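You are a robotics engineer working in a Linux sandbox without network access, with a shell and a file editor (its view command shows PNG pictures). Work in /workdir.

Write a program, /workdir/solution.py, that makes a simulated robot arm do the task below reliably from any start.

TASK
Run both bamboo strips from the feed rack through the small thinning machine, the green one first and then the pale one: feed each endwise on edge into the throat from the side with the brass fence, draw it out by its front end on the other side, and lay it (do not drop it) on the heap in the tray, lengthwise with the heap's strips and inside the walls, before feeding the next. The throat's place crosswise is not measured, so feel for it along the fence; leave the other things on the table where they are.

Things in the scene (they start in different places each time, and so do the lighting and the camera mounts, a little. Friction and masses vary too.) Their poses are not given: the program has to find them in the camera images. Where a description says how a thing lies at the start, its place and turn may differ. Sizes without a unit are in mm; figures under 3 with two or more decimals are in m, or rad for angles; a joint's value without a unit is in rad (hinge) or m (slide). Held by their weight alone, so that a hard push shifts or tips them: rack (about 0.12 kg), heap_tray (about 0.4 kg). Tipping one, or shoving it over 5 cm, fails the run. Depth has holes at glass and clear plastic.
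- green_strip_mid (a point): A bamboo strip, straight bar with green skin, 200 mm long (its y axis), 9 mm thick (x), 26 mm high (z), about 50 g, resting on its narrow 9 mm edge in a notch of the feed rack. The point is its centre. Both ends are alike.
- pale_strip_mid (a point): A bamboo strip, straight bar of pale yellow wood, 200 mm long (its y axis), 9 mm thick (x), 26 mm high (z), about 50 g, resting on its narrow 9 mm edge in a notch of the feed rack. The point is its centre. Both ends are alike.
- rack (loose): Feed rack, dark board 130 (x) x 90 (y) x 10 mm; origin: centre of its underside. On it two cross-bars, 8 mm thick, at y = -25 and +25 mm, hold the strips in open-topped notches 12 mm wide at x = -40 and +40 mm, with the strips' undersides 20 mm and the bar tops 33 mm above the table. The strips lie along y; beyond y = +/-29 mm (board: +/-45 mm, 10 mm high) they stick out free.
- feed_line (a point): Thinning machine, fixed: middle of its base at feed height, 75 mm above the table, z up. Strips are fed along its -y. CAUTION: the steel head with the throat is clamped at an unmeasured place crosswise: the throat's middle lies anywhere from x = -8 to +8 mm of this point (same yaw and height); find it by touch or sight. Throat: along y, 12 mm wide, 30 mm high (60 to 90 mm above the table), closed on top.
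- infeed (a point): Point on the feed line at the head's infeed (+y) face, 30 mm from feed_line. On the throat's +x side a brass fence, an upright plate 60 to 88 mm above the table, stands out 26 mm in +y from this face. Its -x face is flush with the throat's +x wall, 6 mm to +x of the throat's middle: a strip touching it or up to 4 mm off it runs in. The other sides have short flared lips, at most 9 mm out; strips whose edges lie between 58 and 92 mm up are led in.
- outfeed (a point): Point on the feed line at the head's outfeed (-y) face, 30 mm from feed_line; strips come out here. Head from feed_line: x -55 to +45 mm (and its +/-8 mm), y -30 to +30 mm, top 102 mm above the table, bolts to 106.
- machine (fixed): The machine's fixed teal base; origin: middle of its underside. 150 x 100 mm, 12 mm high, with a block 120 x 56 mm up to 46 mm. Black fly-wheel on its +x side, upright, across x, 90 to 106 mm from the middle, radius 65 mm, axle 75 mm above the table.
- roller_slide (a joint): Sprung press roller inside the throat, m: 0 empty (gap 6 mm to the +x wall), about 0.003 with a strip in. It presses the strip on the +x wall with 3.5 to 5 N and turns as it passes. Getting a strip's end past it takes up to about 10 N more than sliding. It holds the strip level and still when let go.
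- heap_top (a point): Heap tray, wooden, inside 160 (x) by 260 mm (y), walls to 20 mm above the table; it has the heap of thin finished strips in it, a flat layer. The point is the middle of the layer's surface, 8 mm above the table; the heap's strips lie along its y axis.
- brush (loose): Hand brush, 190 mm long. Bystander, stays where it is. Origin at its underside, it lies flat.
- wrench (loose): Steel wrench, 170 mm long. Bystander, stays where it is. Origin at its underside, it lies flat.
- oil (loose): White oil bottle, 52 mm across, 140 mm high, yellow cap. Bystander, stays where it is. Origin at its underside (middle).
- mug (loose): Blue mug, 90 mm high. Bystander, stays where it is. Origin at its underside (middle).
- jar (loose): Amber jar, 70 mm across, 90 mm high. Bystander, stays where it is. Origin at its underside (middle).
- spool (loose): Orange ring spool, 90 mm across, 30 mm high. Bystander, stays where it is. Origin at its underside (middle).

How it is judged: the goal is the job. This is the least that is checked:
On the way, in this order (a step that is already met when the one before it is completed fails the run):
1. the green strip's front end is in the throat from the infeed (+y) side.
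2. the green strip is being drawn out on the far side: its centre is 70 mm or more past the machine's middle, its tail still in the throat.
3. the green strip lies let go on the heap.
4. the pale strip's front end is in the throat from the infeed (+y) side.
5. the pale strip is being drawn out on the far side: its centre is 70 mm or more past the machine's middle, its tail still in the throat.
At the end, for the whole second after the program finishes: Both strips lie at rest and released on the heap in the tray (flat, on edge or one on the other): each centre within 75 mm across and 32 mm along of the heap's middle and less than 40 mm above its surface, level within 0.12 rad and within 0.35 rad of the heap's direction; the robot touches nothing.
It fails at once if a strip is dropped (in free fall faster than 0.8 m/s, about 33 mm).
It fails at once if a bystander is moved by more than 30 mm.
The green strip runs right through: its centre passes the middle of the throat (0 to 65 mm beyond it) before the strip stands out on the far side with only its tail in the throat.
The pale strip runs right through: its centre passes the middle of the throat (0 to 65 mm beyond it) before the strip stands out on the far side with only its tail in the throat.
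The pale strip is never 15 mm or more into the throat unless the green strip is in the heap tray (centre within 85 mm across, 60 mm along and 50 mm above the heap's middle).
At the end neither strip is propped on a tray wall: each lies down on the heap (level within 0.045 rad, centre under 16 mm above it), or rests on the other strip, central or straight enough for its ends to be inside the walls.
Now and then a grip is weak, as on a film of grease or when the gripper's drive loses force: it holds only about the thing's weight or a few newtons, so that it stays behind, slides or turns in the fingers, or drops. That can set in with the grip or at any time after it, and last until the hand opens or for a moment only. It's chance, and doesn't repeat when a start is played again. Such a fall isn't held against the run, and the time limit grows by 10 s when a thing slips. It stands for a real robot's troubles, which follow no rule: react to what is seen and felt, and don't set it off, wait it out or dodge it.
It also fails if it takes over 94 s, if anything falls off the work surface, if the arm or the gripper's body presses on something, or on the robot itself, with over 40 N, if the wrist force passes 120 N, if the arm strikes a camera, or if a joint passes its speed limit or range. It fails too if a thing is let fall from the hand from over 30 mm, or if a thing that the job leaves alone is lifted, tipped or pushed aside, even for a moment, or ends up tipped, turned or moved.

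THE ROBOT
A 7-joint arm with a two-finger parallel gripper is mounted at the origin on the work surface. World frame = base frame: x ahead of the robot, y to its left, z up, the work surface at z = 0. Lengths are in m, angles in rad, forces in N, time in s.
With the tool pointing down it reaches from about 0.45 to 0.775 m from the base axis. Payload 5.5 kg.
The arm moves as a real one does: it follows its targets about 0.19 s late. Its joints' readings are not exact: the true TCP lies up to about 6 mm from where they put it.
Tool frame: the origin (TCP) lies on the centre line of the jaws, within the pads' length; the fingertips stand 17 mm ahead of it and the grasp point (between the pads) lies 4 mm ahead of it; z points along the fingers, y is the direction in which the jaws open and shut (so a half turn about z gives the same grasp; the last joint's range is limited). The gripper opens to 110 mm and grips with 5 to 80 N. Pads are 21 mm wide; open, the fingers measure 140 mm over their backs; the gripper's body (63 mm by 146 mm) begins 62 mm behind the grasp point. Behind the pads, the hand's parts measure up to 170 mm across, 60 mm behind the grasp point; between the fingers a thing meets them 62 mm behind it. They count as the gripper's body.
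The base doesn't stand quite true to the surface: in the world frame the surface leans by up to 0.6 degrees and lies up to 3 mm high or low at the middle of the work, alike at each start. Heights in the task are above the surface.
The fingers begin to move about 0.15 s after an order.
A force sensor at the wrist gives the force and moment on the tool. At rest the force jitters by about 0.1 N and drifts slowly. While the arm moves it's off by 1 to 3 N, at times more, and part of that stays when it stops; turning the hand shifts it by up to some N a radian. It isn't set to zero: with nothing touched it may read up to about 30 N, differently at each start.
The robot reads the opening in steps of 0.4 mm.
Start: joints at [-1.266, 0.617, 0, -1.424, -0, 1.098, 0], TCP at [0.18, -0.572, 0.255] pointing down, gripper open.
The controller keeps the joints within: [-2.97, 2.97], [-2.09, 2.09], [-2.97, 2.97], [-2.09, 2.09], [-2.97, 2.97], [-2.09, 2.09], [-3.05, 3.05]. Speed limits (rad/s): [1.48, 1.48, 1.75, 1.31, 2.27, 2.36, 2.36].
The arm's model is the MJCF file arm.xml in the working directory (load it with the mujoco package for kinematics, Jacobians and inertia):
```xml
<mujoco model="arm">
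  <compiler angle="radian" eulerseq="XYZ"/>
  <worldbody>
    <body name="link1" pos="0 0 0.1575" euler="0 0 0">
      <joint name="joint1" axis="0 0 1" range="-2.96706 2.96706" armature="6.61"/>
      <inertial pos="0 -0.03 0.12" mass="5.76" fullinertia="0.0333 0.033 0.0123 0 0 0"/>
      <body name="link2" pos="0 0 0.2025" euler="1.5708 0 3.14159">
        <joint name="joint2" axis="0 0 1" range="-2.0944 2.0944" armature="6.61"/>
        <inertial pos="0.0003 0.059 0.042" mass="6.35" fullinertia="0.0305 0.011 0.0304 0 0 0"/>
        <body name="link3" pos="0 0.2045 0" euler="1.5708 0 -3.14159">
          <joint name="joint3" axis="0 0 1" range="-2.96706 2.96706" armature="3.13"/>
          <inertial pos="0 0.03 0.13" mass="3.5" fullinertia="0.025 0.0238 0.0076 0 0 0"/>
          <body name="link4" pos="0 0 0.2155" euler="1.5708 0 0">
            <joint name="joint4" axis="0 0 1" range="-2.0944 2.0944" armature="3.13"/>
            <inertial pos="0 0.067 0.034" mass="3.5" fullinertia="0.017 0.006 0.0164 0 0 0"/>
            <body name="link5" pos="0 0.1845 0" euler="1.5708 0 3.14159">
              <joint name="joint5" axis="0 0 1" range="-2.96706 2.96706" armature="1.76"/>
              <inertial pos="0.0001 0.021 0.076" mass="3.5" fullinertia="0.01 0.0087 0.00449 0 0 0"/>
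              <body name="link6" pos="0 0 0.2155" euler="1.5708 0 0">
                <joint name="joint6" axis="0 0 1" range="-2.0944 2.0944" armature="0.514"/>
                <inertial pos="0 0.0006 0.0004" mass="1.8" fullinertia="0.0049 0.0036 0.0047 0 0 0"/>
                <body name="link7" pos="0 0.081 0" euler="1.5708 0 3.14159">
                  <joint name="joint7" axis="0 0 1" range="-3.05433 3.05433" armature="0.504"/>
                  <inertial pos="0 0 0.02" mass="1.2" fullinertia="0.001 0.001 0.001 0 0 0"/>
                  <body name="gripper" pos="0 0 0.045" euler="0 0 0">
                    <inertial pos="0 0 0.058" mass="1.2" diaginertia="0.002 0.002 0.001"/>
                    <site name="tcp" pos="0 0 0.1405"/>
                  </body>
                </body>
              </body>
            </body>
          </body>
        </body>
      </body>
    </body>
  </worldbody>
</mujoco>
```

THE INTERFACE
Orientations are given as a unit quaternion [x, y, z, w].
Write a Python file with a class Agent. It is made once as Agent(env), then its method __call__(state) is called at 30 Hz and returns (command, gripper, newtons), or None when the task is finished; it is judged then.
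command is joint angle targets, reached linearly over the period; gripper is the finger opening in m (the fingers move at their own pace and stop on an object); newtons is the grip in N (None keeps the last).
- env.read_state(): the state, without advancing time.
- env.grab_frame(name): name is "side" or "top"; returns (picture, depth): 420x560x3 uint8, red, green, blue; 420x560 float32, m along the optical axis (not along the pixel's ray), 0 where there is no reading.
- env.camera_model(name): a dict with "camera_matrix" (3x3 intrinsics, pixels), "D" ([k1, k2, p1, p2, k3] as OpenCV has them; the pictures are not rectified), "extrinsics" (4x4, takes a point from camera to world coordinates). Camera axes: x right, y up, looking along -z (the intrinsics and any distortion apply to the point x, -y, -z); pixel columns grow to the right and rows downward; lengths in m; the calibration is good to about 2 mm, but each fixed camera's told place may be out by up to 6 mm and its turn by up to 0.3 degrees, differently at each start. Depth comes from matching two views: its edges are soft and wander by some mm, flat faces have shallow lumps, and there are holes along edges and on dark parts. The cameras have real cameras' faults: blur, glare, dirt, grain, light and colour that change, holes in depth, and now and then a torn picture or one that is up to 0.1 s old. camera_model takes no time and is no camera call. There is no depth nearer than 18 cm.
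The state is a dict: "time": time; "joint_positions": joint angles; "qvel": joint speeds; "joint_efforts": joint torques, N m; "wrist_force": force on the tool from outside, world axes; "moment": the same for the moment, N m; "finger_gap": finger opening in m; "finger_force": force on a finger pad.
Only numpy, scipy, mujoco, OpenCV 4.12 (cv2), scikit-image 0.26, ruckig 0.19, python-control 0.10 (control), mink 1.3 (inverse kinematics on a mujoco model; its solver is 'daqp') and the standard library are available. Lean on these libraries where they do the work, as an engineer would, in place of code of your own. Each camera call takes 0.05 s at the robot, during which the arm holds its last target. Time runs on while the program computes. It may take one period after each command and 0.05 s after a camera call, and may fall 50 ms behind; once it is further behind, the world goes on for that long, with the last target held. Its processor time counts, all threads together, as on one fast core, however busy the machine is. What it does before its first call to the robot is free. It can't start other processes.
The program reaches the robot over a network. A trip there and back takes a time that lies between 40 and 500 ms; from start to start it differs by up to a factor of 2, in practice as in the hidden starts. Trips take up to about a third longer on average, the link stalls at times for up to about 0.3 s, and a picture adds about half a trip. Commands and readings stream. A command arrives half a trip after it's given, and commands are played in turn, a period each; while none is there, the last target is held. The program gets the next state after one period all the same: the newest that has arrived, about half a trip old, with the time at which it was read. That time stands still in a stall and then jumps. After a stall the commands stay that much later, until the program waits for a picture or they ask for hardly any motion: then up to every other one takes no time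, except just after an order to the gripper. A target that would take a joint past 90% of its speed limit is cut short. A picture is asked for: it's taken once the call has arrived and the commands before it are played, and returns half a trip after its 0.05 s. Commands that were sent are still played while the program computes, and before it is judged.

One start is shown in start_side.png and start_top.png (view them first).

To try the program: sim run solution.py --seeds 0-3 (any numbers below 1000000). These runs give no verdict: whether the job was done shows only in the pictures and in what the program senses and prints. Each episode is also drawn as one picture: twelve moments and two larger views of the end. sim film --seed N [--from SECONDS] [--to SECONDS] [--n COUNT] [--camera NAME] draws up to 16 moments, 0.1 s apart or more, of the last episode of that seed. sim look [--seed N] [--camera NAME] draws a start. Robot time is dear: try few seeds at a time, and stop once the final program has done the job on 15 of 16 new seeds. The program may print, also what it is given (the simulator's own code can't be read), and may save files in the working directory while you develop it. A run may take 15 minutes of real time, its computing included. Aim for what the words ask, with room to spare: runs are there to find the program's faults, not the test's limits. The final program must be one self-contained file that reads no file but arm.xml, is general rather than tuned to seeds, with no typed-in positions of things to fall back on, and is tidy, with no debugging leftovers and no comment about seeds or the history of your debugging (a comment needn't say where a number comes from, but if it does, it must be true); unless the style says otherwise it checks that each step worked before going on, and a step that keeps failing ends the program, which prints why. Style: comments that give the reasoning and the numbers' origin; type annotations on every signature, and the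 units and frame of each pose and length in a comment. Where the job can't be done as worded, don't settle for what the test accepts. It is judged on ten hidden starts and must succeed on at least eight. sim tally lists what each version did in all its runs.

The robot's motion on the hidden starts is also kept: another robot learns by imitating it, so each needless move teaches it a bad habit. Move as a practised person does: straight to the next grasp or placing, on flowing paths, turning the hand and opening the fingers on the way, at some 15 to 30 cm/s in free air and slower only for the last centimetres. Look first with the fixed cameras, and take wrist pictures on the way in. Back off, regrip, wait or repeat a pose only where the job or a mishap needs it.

View /workdir/start_side.png

View /workdir/start_top.png

```bash
cd /workdir; ls -la; sim --help; sim run --help; sim film --help; sim look --help; nproc; python -V
```

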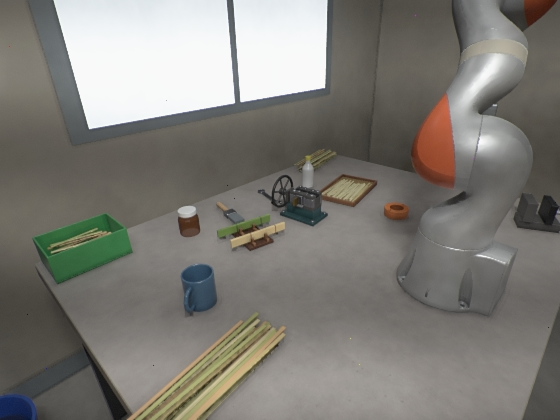

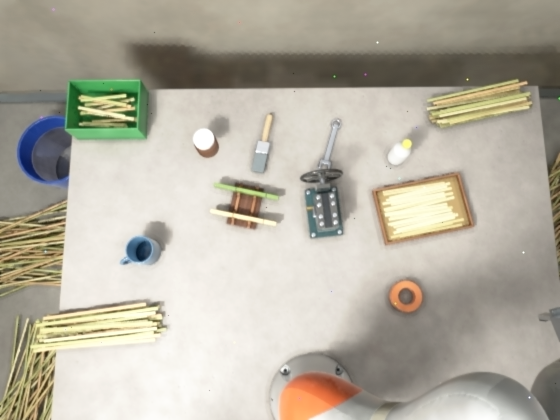

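```text
total 512
drwxr-xr-x  3 agent agent   4096 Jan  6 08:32 .
drwxr-xr-x 23 root  root    4096 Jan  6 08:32 ..
-rw-r--r--  1 agent agent   2241 Jan  1  1970 arm.xml
drwxr-xr-x  2 agent agent   4096 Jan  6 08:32 pics
-rw-r--r--  1 agent agent 253694 Jan  1  1970 start_side.png
-rw-r--r--  1 agent agent 252080 Jan  1  1970 start_top.png
usage: sim [-h] {run,look,film,tally} ...

positional arguments:
  {run,look,film,tally}

options:
  -h, --help            show this help message and exit
usage: sim run [-h] [--seeds SEEDS] [--film] program

positional arguments:
  program

options:
  -h, --help     show this help message and exit
  --seeds SEEDS
  --film
usage: sim film [-h] [--seed SEED] [--from START] [--to STOP] [--n N]
                [--camera CAMERA]

options:
  -h, --help       show this help message and exit
  --seed SEED
  --from START
  --to STOP
  --n N
  --camera CAMERA
usage: sim look [-h] [--seed SEED] [--camera CAMERA]

options:
  -h, --help       show this help message and exit
  --seed SEED
  --camera CAMERA
4
Python 3.13.15
```

```bash
cd /workdir; mkdir -p dev data; cat > dev/probe.py <<'E'
import numpy as np, pickle, time, os
class Agent:
    def __init__(s, env):
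        s.env=env; s.n=0; s.d={}
        for c in ("top","side"):
            s.d[c+"_m"]=env.camera_model(c); s.d[c]=[]
        s.st=[]
    def __call__(s, st):
        s.n+=1; s.st.append(st)
        if s.n==1:
            print(st)
            for k in range(3):
                for c in ("top","side"):
                    s.d[c].append(s.env.grab_frame(c)); print(s.env.read_state()["time"])
        if s.n>10:
            s.d["st"]=s.st
            k=len(os.listdir("/workdir/data"))
            pickle.dump(s.d,open(f"/workdir/data/p{k}_{os.getpid()}.pkl","wb")); print(k,os.getpid(),s.d["top_m"],s.d["side_m"],[x["time"] for x in s.st])
            return None
        return st["joint_positions"] if s.n==1 else s.st[0]["joint_positions"],0.11,None
E
time sim run dev/probe.py --seeds 0-3; ls data pics
```

```text
seed 0: ran (2.5 s)
  peaks (forces smoothed over 0.04 s; joint_speed as a share of its limit): {'wrist_N': 0.03, 'joint_speed': 0.0}
  printed:
    {'time': 0.0, 'joint_positions': array([-1.26600139e+00,  6.17299379e-01,  2.38868126e-06, -1.42439912e+00,
           -5.28219812e-08,  1.09829626e+00,  2.36512597e-06]), 'qvel': array([-9.29184533e-04, -1.19975445e-04, -9.15380782e-04,  4.11412525e-04,
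            2.89961584e-04,  1.25349550e-03,  3.18322962e-05]), 'joint_efforts': array([ 4.36210722e-01, -6.05079802e+01, -3.26908505e-01,  2.46235203e+01,
           -6.23450114e-01,  2.57941192e-02,  3.48819797e-03]), 'wrist_force': array([  9.04545016,  17.70986371, -29.68472137]), 'moment': array([ 0.60922057, -0.59935193, -0.17316809]), 'finger_force': 0.0, 'finger_gap': 0.11033}
    0.1
    0.225
    0.3583
    0.4917
    0.625
    0.7917
    2 920 {'camera_matrix': array([[464.2925,   0.    , 279.5   ],
           [  0.    , 464.2925, 209.5   ],
           [  0.    ,   0.    ,   1.    ]]), 'D': array([0., 0., 0., 0., 0.]), 'extrinsics': array([[-0.00726742,  0.98361239, -0.18014951,  0.28047981],
           [-0.99992161, -0.00531117,  0.011339  ,  0.08335306],
           [ 0.01019637,  0.18021779,  0.98357388,  1.40302902],
           [ 0.        ,  0.        ,  0.        ,  1.        ]])} {'camera_matrix': array([[343.35875,   0.     , 282.20375],
           [  0.     , 342.92125, 209.5175 ],
           [  0.     ,   0.     ,   1.     ]]), 'D': array([-5.412e-02,  6.110e-02, -9.800e-04, -9.000e-05, -2.060e-02]), 'extrinsics': array([[-0.71692141,  0.32302255, -0.61780266, -0.1922784 ],
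           [-0.69670985, -0.30034261,  0.65145199,  0.82593736],
           [ 0.02488121,  0.89746908,  0.44037504,  0.57728696],
           [ 0.        ,  0.        ,  0.        ,  1.        ]])} [0.0, 0.8333, 0.8667, 0.9, 0.9333, 0.9667, 1.0, 1.0333, 1.0583, 1.1, 1.1333]
seed 1: ran (2.49 s)
  peaks (forces smoothed over 0.04 s; joint_speed as a share of its limit): {'wrist_N': 0.03, 'joint_speed': 0.0}
  printed:
    {'time': 0.0, 'joint_positions': array([-1.26599984e+00,  6.17300796e-01,  2.33058436e-07, -1.42440065e+00,
            3.83820656e-07,  1.09830035e+00, -6.90072632e-07]), 'qvel': array([-0.00079983,  0.00020855,  0.00077234,  0.00117669,  0.000401  ,
            0.00058203,  0.00028527]), 'joint_efforts': array([ 4.36720508e-01, -6.05041869e+01, -3.25084931e-01,  2.46280358e+01,
           -6.20071097e-01,  2.72510091e-02,  3.42880522e-03]), 'wrist_force': array([  2.72694553, -16.65195975,  -7.64836425]), 'moment': array([-0.2108172 , -0.02043356, -0.04118484]), 'finger_force': 0.0, 'finger_gap': 0.11033}
    0.1
    0.2333
    0.375
    0.5167
    0.6583
    0.7833
    1 925 {'camera_matrix': array([[464.2925,   0.    , 279.5   ],
           [  0.    , 464.2925, 209.5   ],
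           [  0.    ,   0.    ,   1.    ]]), 'D': array([0., 0., 0., 0., 0.]), 'extrinsics': array([[-0.01982413,  0.98217659, -0.18691214,  0.2630749 ],
           [-0.99979615, -0.0187585 ,  0.00746838,  0.09411621],
           [ 0.00382908,  0.18702209,  0.98234825,  1.42407567],
           [ 0.        ,  0.        ,  0.        ,  1.        ]])} {'camera_matrix': array([[343.35875,   0.     , 282.20375],
           [  0.     , 342.92125, 209.5175 ],
           [  0.     ,   0.     ,   1.     ]]), 'D': array([-5.412e-02,  6.110e-02, -9.800e-04, -9.000e-05, -2.060e-02]), 'extrinsics': array([[-0.73172069,  0.2987474 , -0.61264576, -0.19264276],
           [-0.68152351, -0.33453919,  0.65085269,  0.84039622],
           [-0.01051346,  0.89377487,  0.44839263,  0.59157691],
           [ 0.        ,  0.        ,  0.        ,  1.        ]])} [0.0, 0.825, 0.8583, 0.8917, 0.925, 0.95, 0.9917, 1.025, 1.0583, 1.0833, 1.1167]
seed 2: ran (2.52 s)
  peaks (forces smoothed over 0.04 s; joint_speed as a share of its limit): {'wrist_N': 0.03, 'joint_speed': 0.0}
  printed:
    {'time': 0.0, 'joint_positions': array([-1.26599776e+00,  6.17300849e-01,  1.22719328e-06, -1.42439926e+00,
           -1.29786918e-06,  1.09830159e+00,  3.40047181e-07]), 'qvel': array([ 5.06863507e-04,  5.61494968e-04,  3.47366106e-04, -2.33494761e-04,
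            2.91801103e-04,  1.30659730e-04,  1.18213109e-05]), 'joint_efforts': array([ 4.36142289e-01, -6.05076687e+01, -3.30754306e-01,  2.46234789e+01,
           -6.22410901e-01,  2.60515645e-02, -6.14847128e-04]), 'wrist_force': array([ -0.6734037 ,  -6.53566045, -25.41305177]), 'moment': array([-0.02437219,  0.37978496, -0.09786271]), 'finger_force': 0.0, 'finger_gap': 0.11033}
    0.2083
    0.325
    0.4583
    0.575
    0.7
    0.825
    3 924 {'camera_matrix': array([[464.2925,   0.    , 279.5   ],
           [  0.    , 464.2925, 209.5   ],
           [  0.    ,   0.    ,   1.    ]]), 'D': array([0., 0., 0., 0., 0.]), 'extrinsics': array([[ 0.01451307,  0.98285904, -0.18378652,  0.27452929],
           [-0.99935508,  0.02029582,  0.02962255,  0.11111864],
           [ 0.03284489,  0.18323808,  0.98251973,  1.4291764 ],
           [ 0.        ,  0.        ,  0.        ,  1.        ]])} {'camera_matrix': array([[343.35875,   0.     , 282.20375],
           [  0.     , 342.92125, 209.5175 ],
           [  0.     ,   0.     ,   1.     ]]), 'D': array([-5.412e-02,  6.110e-02, -9.800e-04, -9.000e-05, -2.060e-02]), 'extrinsics': array([[-0.72237252,  0.32112133, -0.61242064, -0.19626487],
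           [-0.69137831, -0.3185018 ,  0.6485003 ,  0.84452436],
           [ 0.01319021,  0.89187314,  0.45209327,  0.61331472],
           [ 0.        ,  0.        ,  0.        ,  1.        ]])} [0.0, 0.8583, 0.8833, 0.925, 0.9583, 0.9917, 1.025, 1.0583, 1.0917, 1.125, 1.1583]
seed 3: ran (2.41 s)
  peaks (forces smoothed over 0.04 s; joint_speed as a share of its limit): {'wrist_N': 0.03, 'joint_speed': 0.0}
  printed:
    {'time': 0.0, 'joint_positions': array([-1.26599926e+00,  6.17300571e-01, -3.16647562e-07, -1.42439944e+00,
            2.46417544e-06,  1.09829953e+00,  8.27451913e-07]), 'qvel': array([ 4.51101544e-05,  7.36082952e-04, -3.57335325e-04, -2.75300888e-05,
           -1.36774162e-04, -6.27683473e-04, -1.03538421e-04]), 'joint_efforts': array([ 4.39993470e-01, -6.05060489e+01, -3.28773870e-01,  2.46200147e+01,
           -6.22509520e-01,  2.82532864e-02,  4.22048149e-03]), 'wrist_force': array([ 8.28881075, -0.16982542,  0.50746142]), 'moment': array([ 0.00049657, -0.10769108, -0.07115011]), 'finger_force': 0.0, 'finger_gap': 0.11033}
    0.0917
    0.225
    0.35
    0.4667
    0.5917
    0.7167
    0 926 {'camera_matrix': array([[464.2925,   0.    , 279.5   ],
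           [  0.    , 464.2925, 209.5   ],
           [  0.    ,   0.    ,   1.    ]]), 'D': array([0., 0., 0., 0., 0.]), 'extrinsics': array([[ 2.31265538e-02,  9.87179244e-01, -1.57931321e-01,
             2.87563594e-01],
           [-9.99722128e-01,  2.35570781e-02,  8.54364861e-04,
             9.43290394e-02],
           [ 4.56381171e-03,  1.57867677e-01,  9.87449729e-01,
             1.43017619e+00],
           [ 0.00000000e+00,  0.00000000e+00,  0.00000000e+00,
             1.00000000e+00]])} {'camera_matrix': array([[343.35875,   0.     , 282.20375],
           [  0.     , 342.92125, 209.5175 ],
           [  0.     ,   0.     ,   1.     ]]), 'D': array([-5.412e-02,  6.110e-02, -9.800e-04, -9.000e-05, -2.060e-02]), 'extrinsics': array([[-0.72832098,  0.29957322, -0.61628275, -0.2127289 ],
           [-0.68490404, -0.29025818,  0.66832376,  0.84979747],
           [ 0.02133079,  0.90884876,  0.41658003,  0.57786475],
           [ 0.        ,  0.        ,  0.        ,  1.        ]])} [0.0, 0.75, 0.7833, 0.825, 0.85, 0.8917, 0.9167, 0.95, 0.9833, 1.0167, 1.05]
seed 0 drawn, picture: /workdir/pics/film_4_0.png
seed 1 drawn, picture: /workdir/pics/film_4_1.png
seed 2 drawn, picture: /workdir/pics/film_4_2.png
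seed 3 drawn, picture: /workdir/pics/film_4_3.png
4 run
data:
p0_926.pkl
p1_925.pkl
p2_920.pkl
p3_924.pkl

pics:
film_4_0.png
film_4_1.png
film_4_2.png
film_4_3.png

real	0m8.067s
user	0m0.025s
sys	0m0.009s
```

```bash
cd /workdir; cat > dev/v.py <<'E'
import pickle,glob,cv2,numpy as np
rows=[]
for f in sorted(glob.glob("data/p*.pkl")):
    d=pickle.load(open(f,"rb")); m=d["top_m"]; K=m["camera_matrix"];T=m["extrinsics"]
    im,z=d["top"][0]
    v,u=np.mgrid[:420,:560]
    P=np.stack([(u-K[0,2])/K[0,0]*z,-(v-K[1,2])/K[1,1]*z,-z],-1)@T[:3,:3].T+T[:3,3]
    h=cv2.applyColorMap(np.clip((P[...,2]+.01)/.12*255,0,255).astype(np.uint8),cv2.COLORMAP_TURBO);h[z==0]=0
    a=np.hstack([im[130:290,170:500,::-1],h[130:290,170:500]])
    rows.append(cv2.resize(a,None,fx=3,fy=3,interpolation=cv2.INTER_CUBIC))
cv2.imwrite("pics/a.png",np.vstack(rows[:2]));cv2.imwrite("pics/b.png",np.vstack(rows[2:4]))
rows=[cv2.resize(pickle.load(open(f,"rb"))["side"][0][0][150:270,190:400,::-1],None,fx=4,fy=4,interpolation=cv2.INTER_CUBIC) for f in sorted(glob.glob("data/p*.pkl"))]
cv2.imwrite("pics/c.png",np.vstack([np.hstack(rows[:2]),np.hstack(rows[2:4])]))
E
python dev/v.py
```

View /workdir/pics/a.png

View /workdir/pics/b.png

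View /workdir/pics/c.png

View /workdir/pics/film_4_0.png

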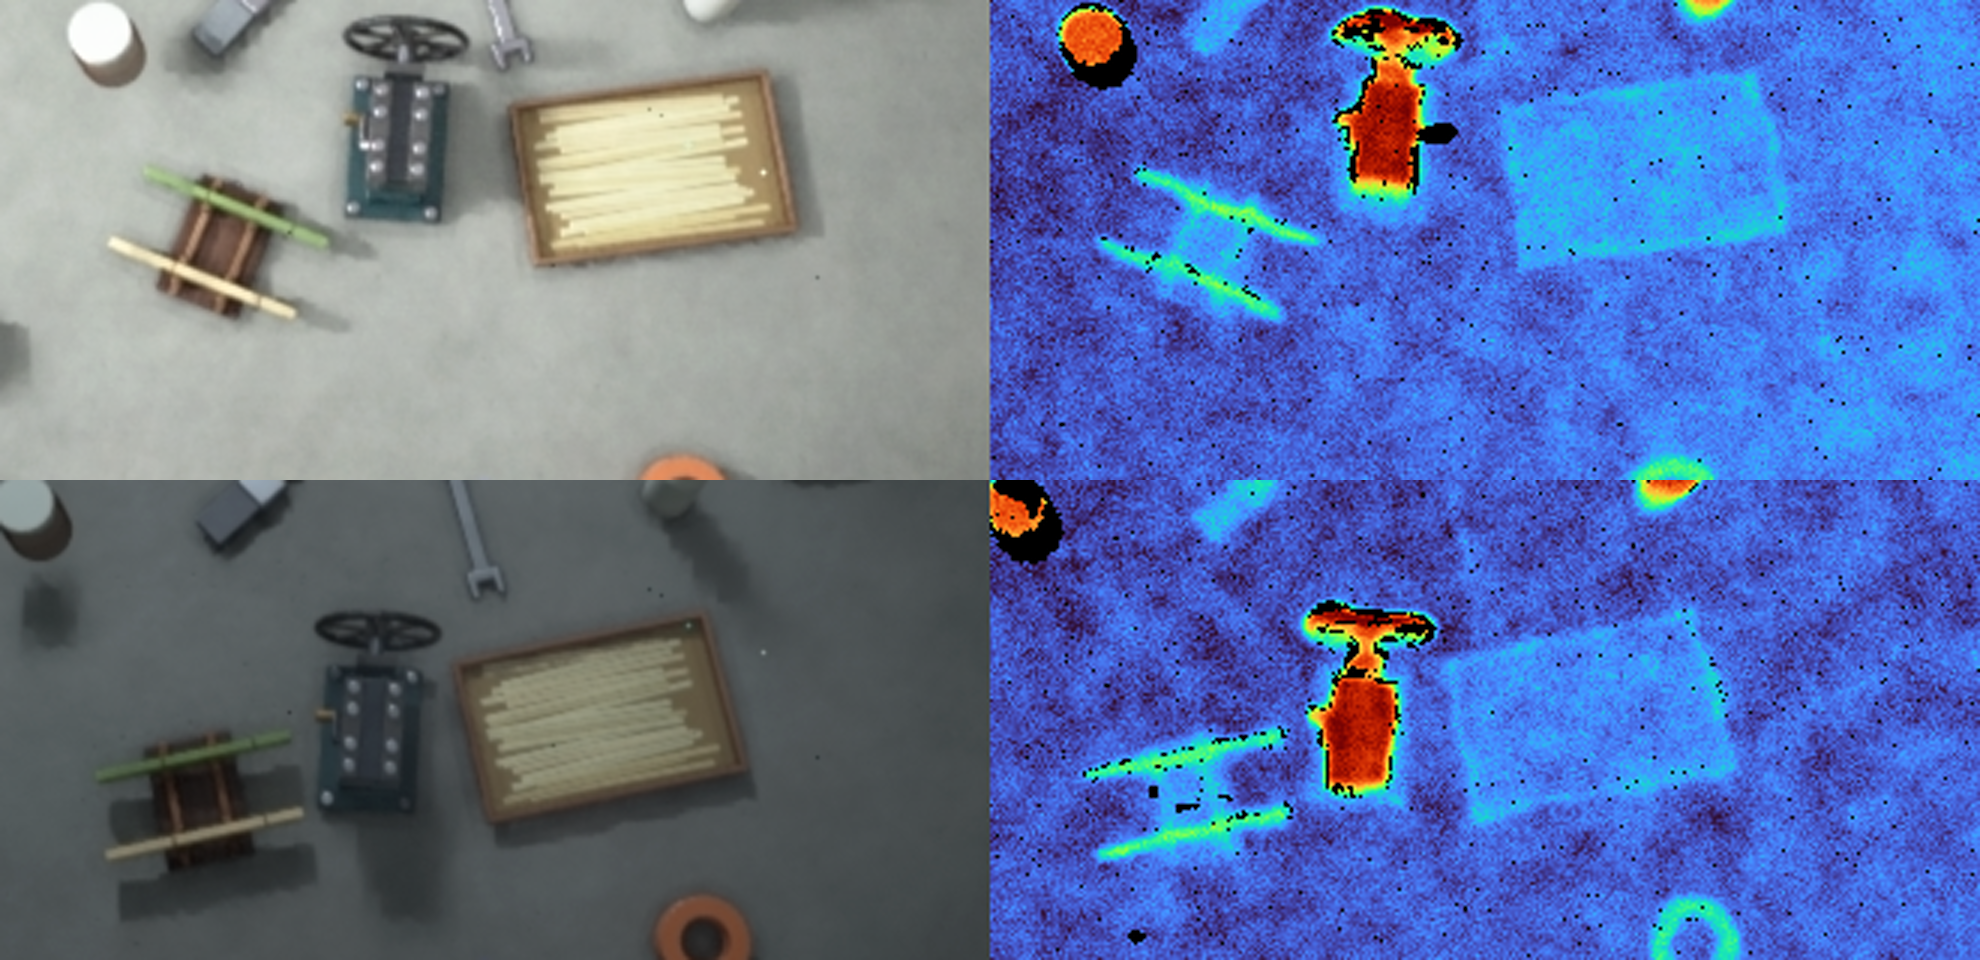

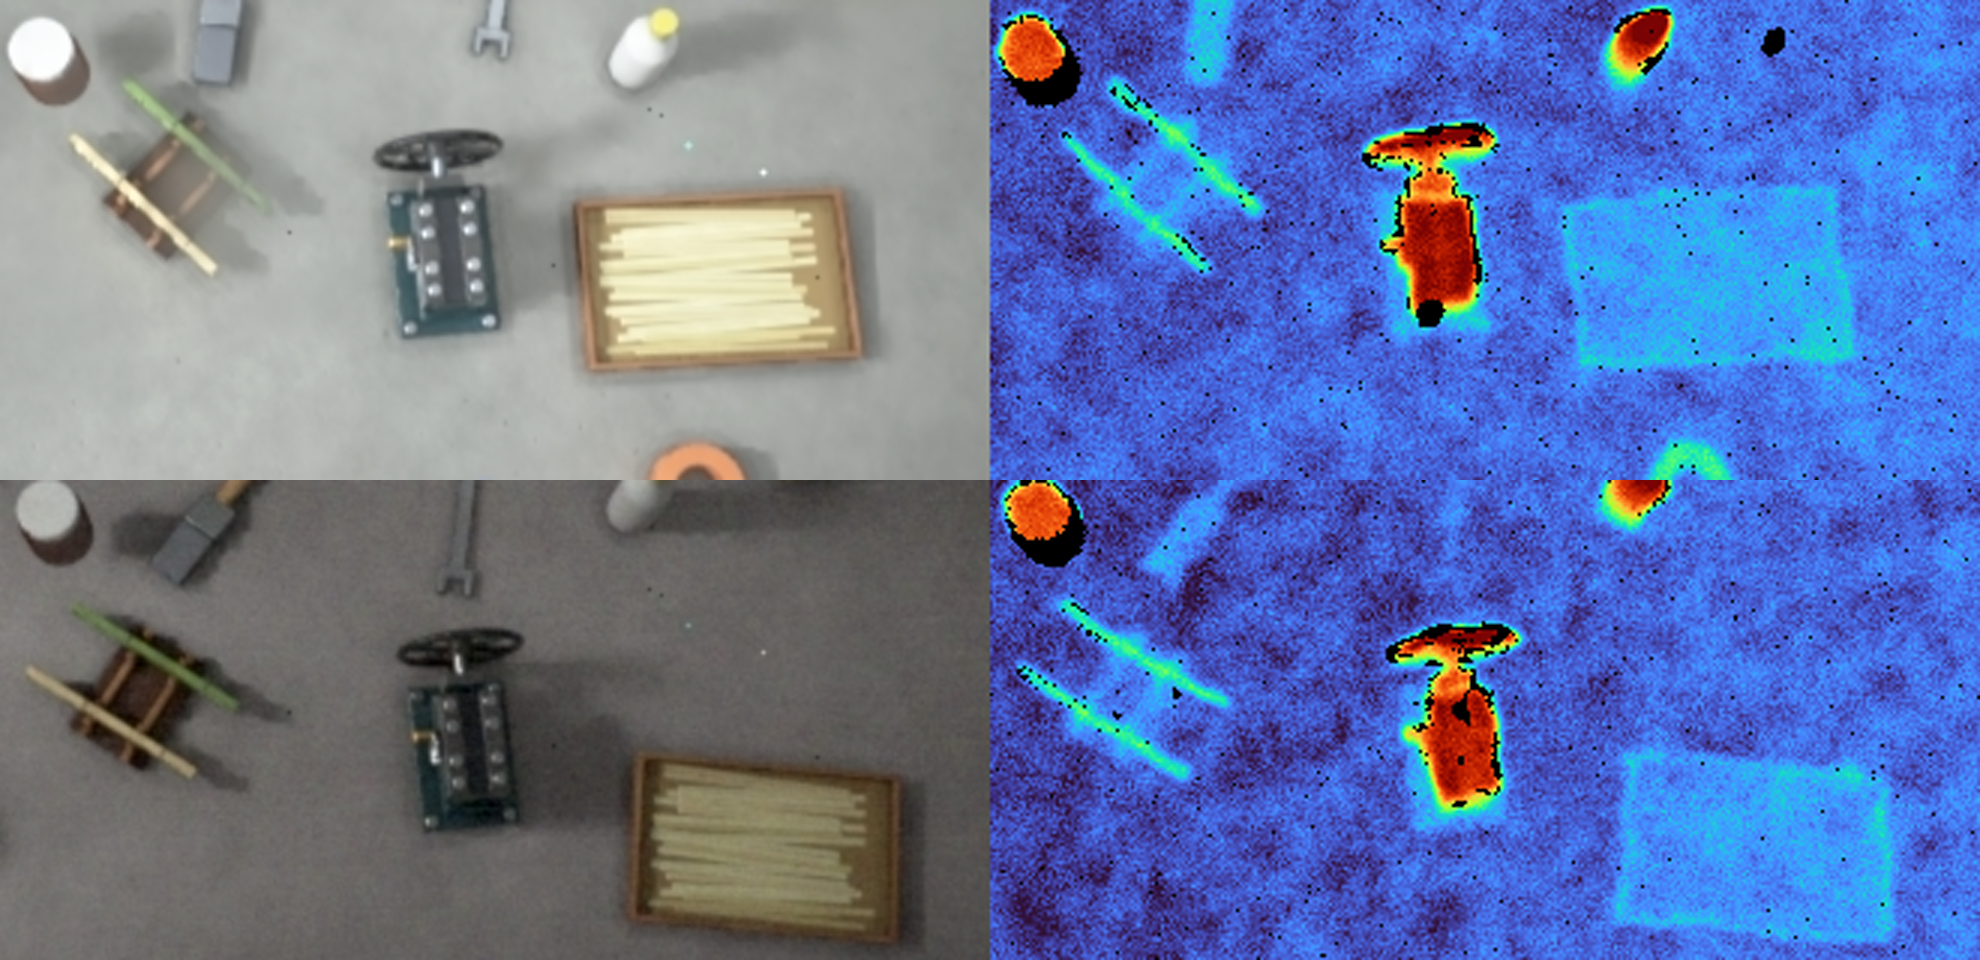

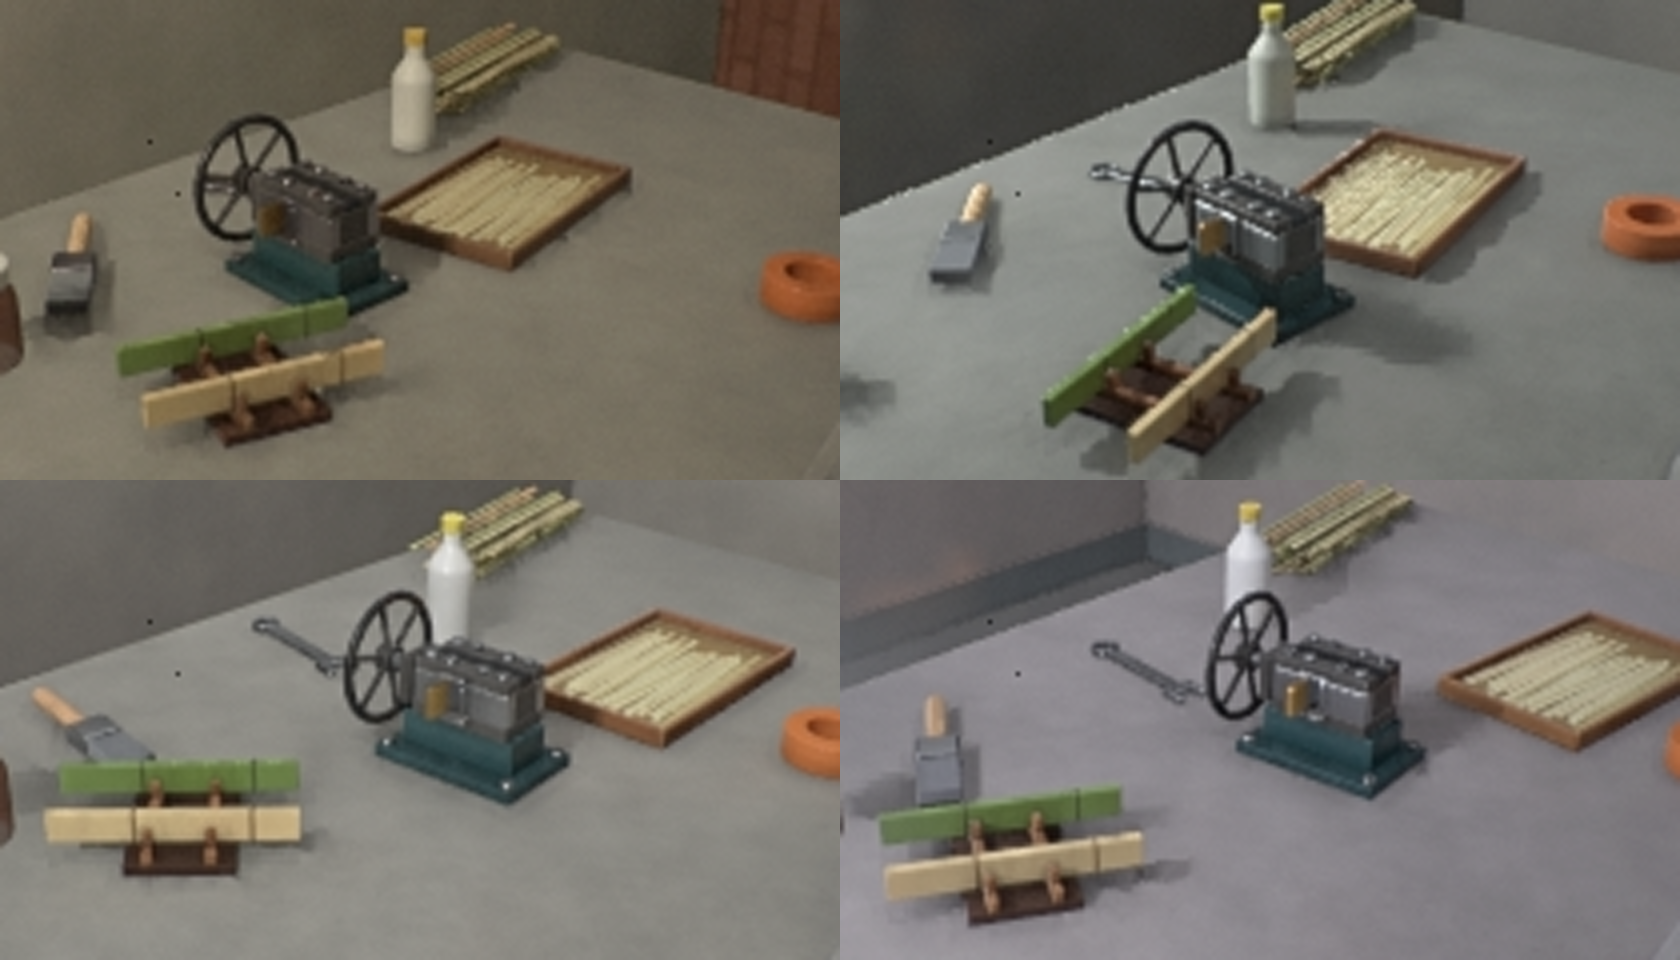

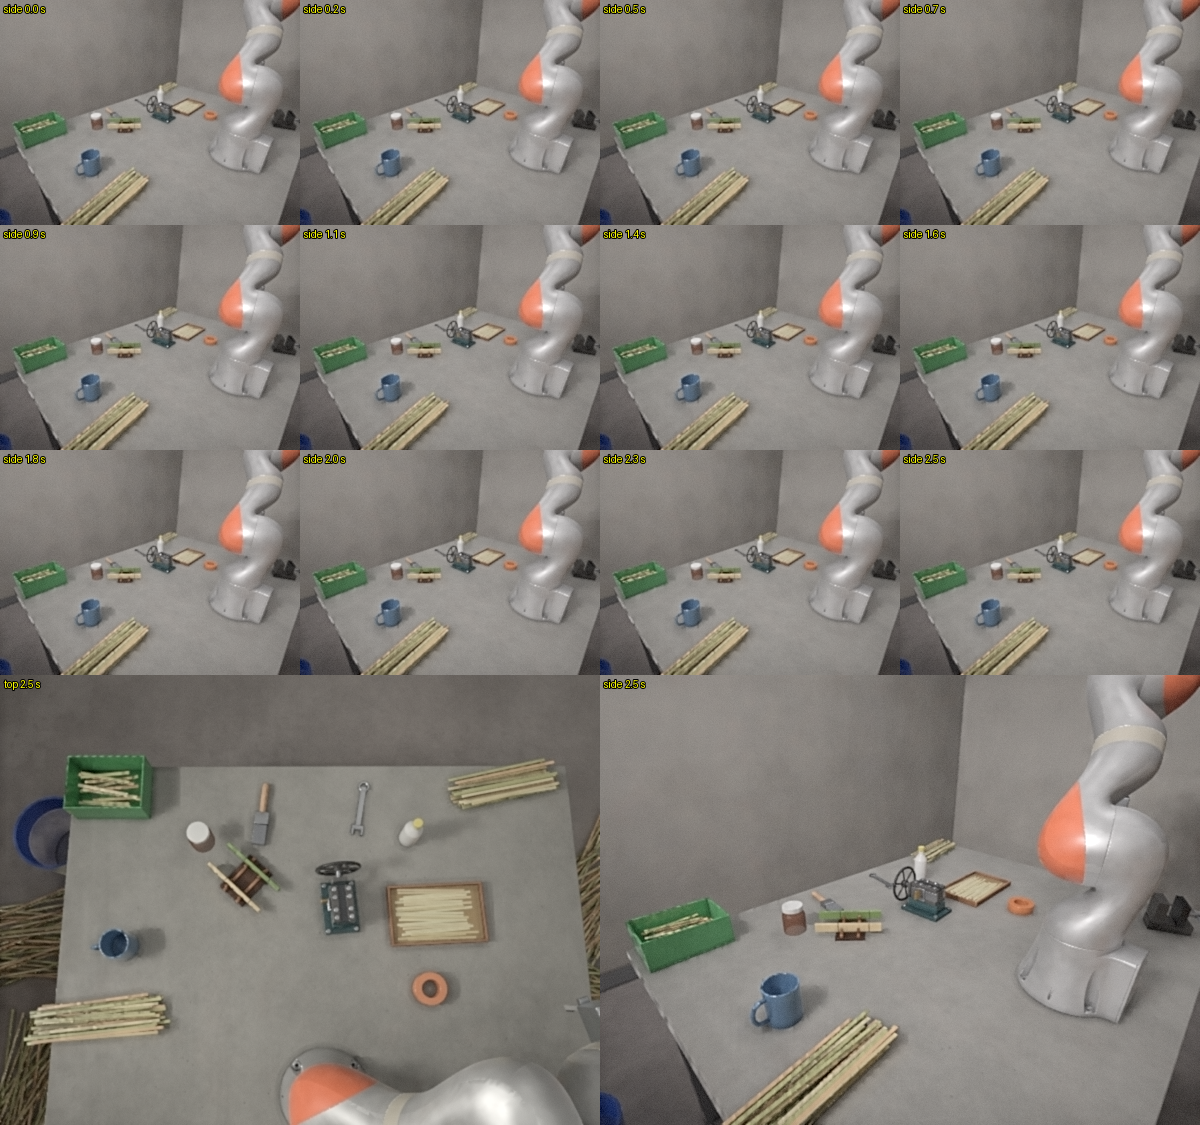

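```bash
cd /workdir; sim run dev/probe.py --seeds 4-11 | grep -E "^seed .: ran|^    0\.[2-3]"; cat > dev/v2.py <<'E'
import pickle,glob,cv2,numpy as np
np.set_printoptions(precision=4,suppress=True)
def cloud(m,z):
    K=m["camera_matrix"];T=m["extrinsics"]
    v,u=np.mgrid[:420,:560]
    n=cv2.undistortPoints(np.stack([u,v],-1).reshape(-1,1,2).astype(float),K,m["D"]).reshape(420,560,2)
    return np.stack([n[...,0]*z,-n[...,1]*z,-z],-1)@T[:3,:3].T+T[:3,3]
R={"top":[],"side":[]};res={"top":[],"side":[]}
for f in sorted(glob.glob("data/p*.pkl")):
    d=pickle.load(open(f,"rb"))
    for c in("top","side"):
        o=[]
        for im,z in d[c]:
            P=cloud(d[c+"_m"],z); ok=(z>0)&(abs(P[...,2])<.03)&(P[...,0]>.2)&(P[...,0]<.9)&(abs(P[...,1])<.55)
            Q=P[ok];A=np.c_[Q[:,0]-.6,Q[:,1],np.ones(len(Q))];w=np.ones(len(Q),bool)
            for i in range(5):
                s=np.linalg.lstsq(A[w],Q[w,2],rcond=None)[0];r=Q[:,2]-A@s;w=abs(r)<2.3*r[w].std()
            o.append([*np.degrees(s[:2]),s[2]*1e3,r[w].std()*1e3])
        R[c].append(np.mean(o,0)); print(f,c,np.mean(o,0),np.std(o,0))
        e=P[...,2]-((P[...,0]-.6)*s[0]+P[...,1]*s[1]+s[2]);res[c].append(cv2.applyColorMap(np.clip(cv2.blur(e,(9,9))/.01*128+128,0,255).astype(np.uint8),cv2.COLORMAP_TURBO))
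for c in R: print(c,np.mean(R[c],0),np.std(R[c],0))
cv2.imwrite("pics/a.png",np.vstack([np.hstack(res[c][:3]) for c in res]))
rows=[cv2.resize(np.mean([x[0] for x in pickle.load(open(f,"rb"))["top"]],0)[110:300,150:520,::-1],None,fx=1.7,fy=1.7,interpolation=cv2.INTER_CUBIC) for f in sorted(glob.glob("data/p*.pkl"))]
cv2.imwrite("pics/b.png",np.vstack([np.hstack(rows[i:i+3]) for i in range(0,len(rows)-2,3)]))
E
python dev/v2.py
```

View /workdir/pics/a.png

View /workdir/pics/b.png

```text
seed 4: ran (2.43 s)
    0.2333
    0.3583
seed 5: ran (2.53 s)
    0.375
seed 6: ran (2.75 s)
    0.2667
seed 7: ran (2.42 s)
    0.2167
    0.3417
seed 8: ran (2.71 s)
    0.3083
seed 9: ran (2.44 s)
    0.225
    0.3417
    0.275
    0.2167
    0.325
data/p0_926.pkl top [-0.2547 -0.7293  3.9068  4.0624] [0.0288 0.0044 0.1058 0.0155]
data/p0_926.pkl side [-0.1509 -0.8244  2.951   2.2892] [0.0146 0.0222 0.1541 0.0407]
data/p10_6191.pkl top [-0.334  -0.612  -2.0481  4.0506] [0.0141 0.0122 0.0202 0.0517]
data/p10_6191.pkl side [-0.3831 -0.7283  0.0881  2.3067] [0.0105 0.0046 0.0339 0.0516]
data/p11_6196.pkl top [ -0.2512  -0.359  -10.5138   4.1845] [0.0266 0.0158 0.068  0.0111]
data/p11_6196.pkl side [-0.3227 -0.3376 -7.7669  2.3406] [0.0169 0.0231 0.2273 0.025 ]
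data/p1_925.pkl top [-0.2852 -0.2912  1.6758  3.9988] [0.0091 0.0178 0.0546 0.0017]
data/p1_925.pkl side [-0.4128 -0.6216 -6.2296  2.2886] [0.0116 0.0071 0.1261 0.0156]
data/p2_920.pkl top [-0.2754 -0.5312  3.9017  3.9948] [0.0298 0.0086 0.0747 0.002 ]
data/p2_920.pkl side [-0.5132 -0.4207 -8.5245  2.0824] [0.0197 0.0018 0.0928 0.0216]
data/p3_924.pkl top [-0.1249 -0.5872  1.9373  4.0953] [0.0132 0.0156 0.047  0.0238]
data/p3_924.pkl side [ 0.0631 -0.522  -1.4288  2.3958] [0.0274 0.0107 0.1547 0.0863]
data/p4_4954.pkl top [-0.0426 -0.6768 -5.1     4.0718] [0.0118 0.0049 0.0387 0.0359]
data/p4_4954.pkl side [-0.2328 -0.5214 -0.9905  2.2516] [0.0083 0.0174 0.027  0.0329]
data/p5_4953.pkl top [-0.2348 -0.843   0.2548  4.025 ] [0.0145 0.0179 0.0295 0.0436]
data/p5_4953.pkl side [-0.0847 -0.602   2.2297  2.1776] [0.0157 0.0157 0.0942 0.0341]
data/p6_4952.pkl top [-0.3732 -0.577  -2.0153  4.152 ] [0.0198 0.0142 0.0143 0.0071]
data/p6_4952.pkl side [ -0.3072  -0.379  -11.8193   2.5363] [0.0173 0.0065 0.0722 0.0228]
data/p7_4951.pkl top [-0.2804 -0.525  -3.0936  4.014 ] [0.0133 0.0269 0.053  0.0302]
data/p7_4951.pkl side [-0.0987 -0.3811 -4.7385  2.3206] [0.0056 0.0154 0.0648 0.0055]
data/p8_6194.pkl top [-0.1903 -0.5912 -1.0165  4.1153] [0.0063 0.0035 0.0044 0.0377]
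data/p8_6194.pkl side [ -0.3922  -0.2465 -16.3876   2.366 ] [0.0146 0.0296 0.1377 0.0289]
data/p9_6200.pkl top [-0.5582 -0.5842 -1.4602  4.0781] [0.0282 0.0111 0.0806 0.0604]
data/p9_6200.pkl side [-0.3568 -0.5173  1.9047  2.4501] [0.021  0.0326 0.2536 0.0202]
top [-0.2671 -0.5756 -1.1309  4.0702] [0.1221 0.1413 3.8655 0.0569]
side [-0.266  -0.5085 -4.226   2.3171] [0.1605 0.1604 5.8347 0.1138]
[ WARN:0@2.636] global loadsave.cpp:1063 imwrite_ Unsupported depth image for selected encoder is fallbacked to CV_8U.
```

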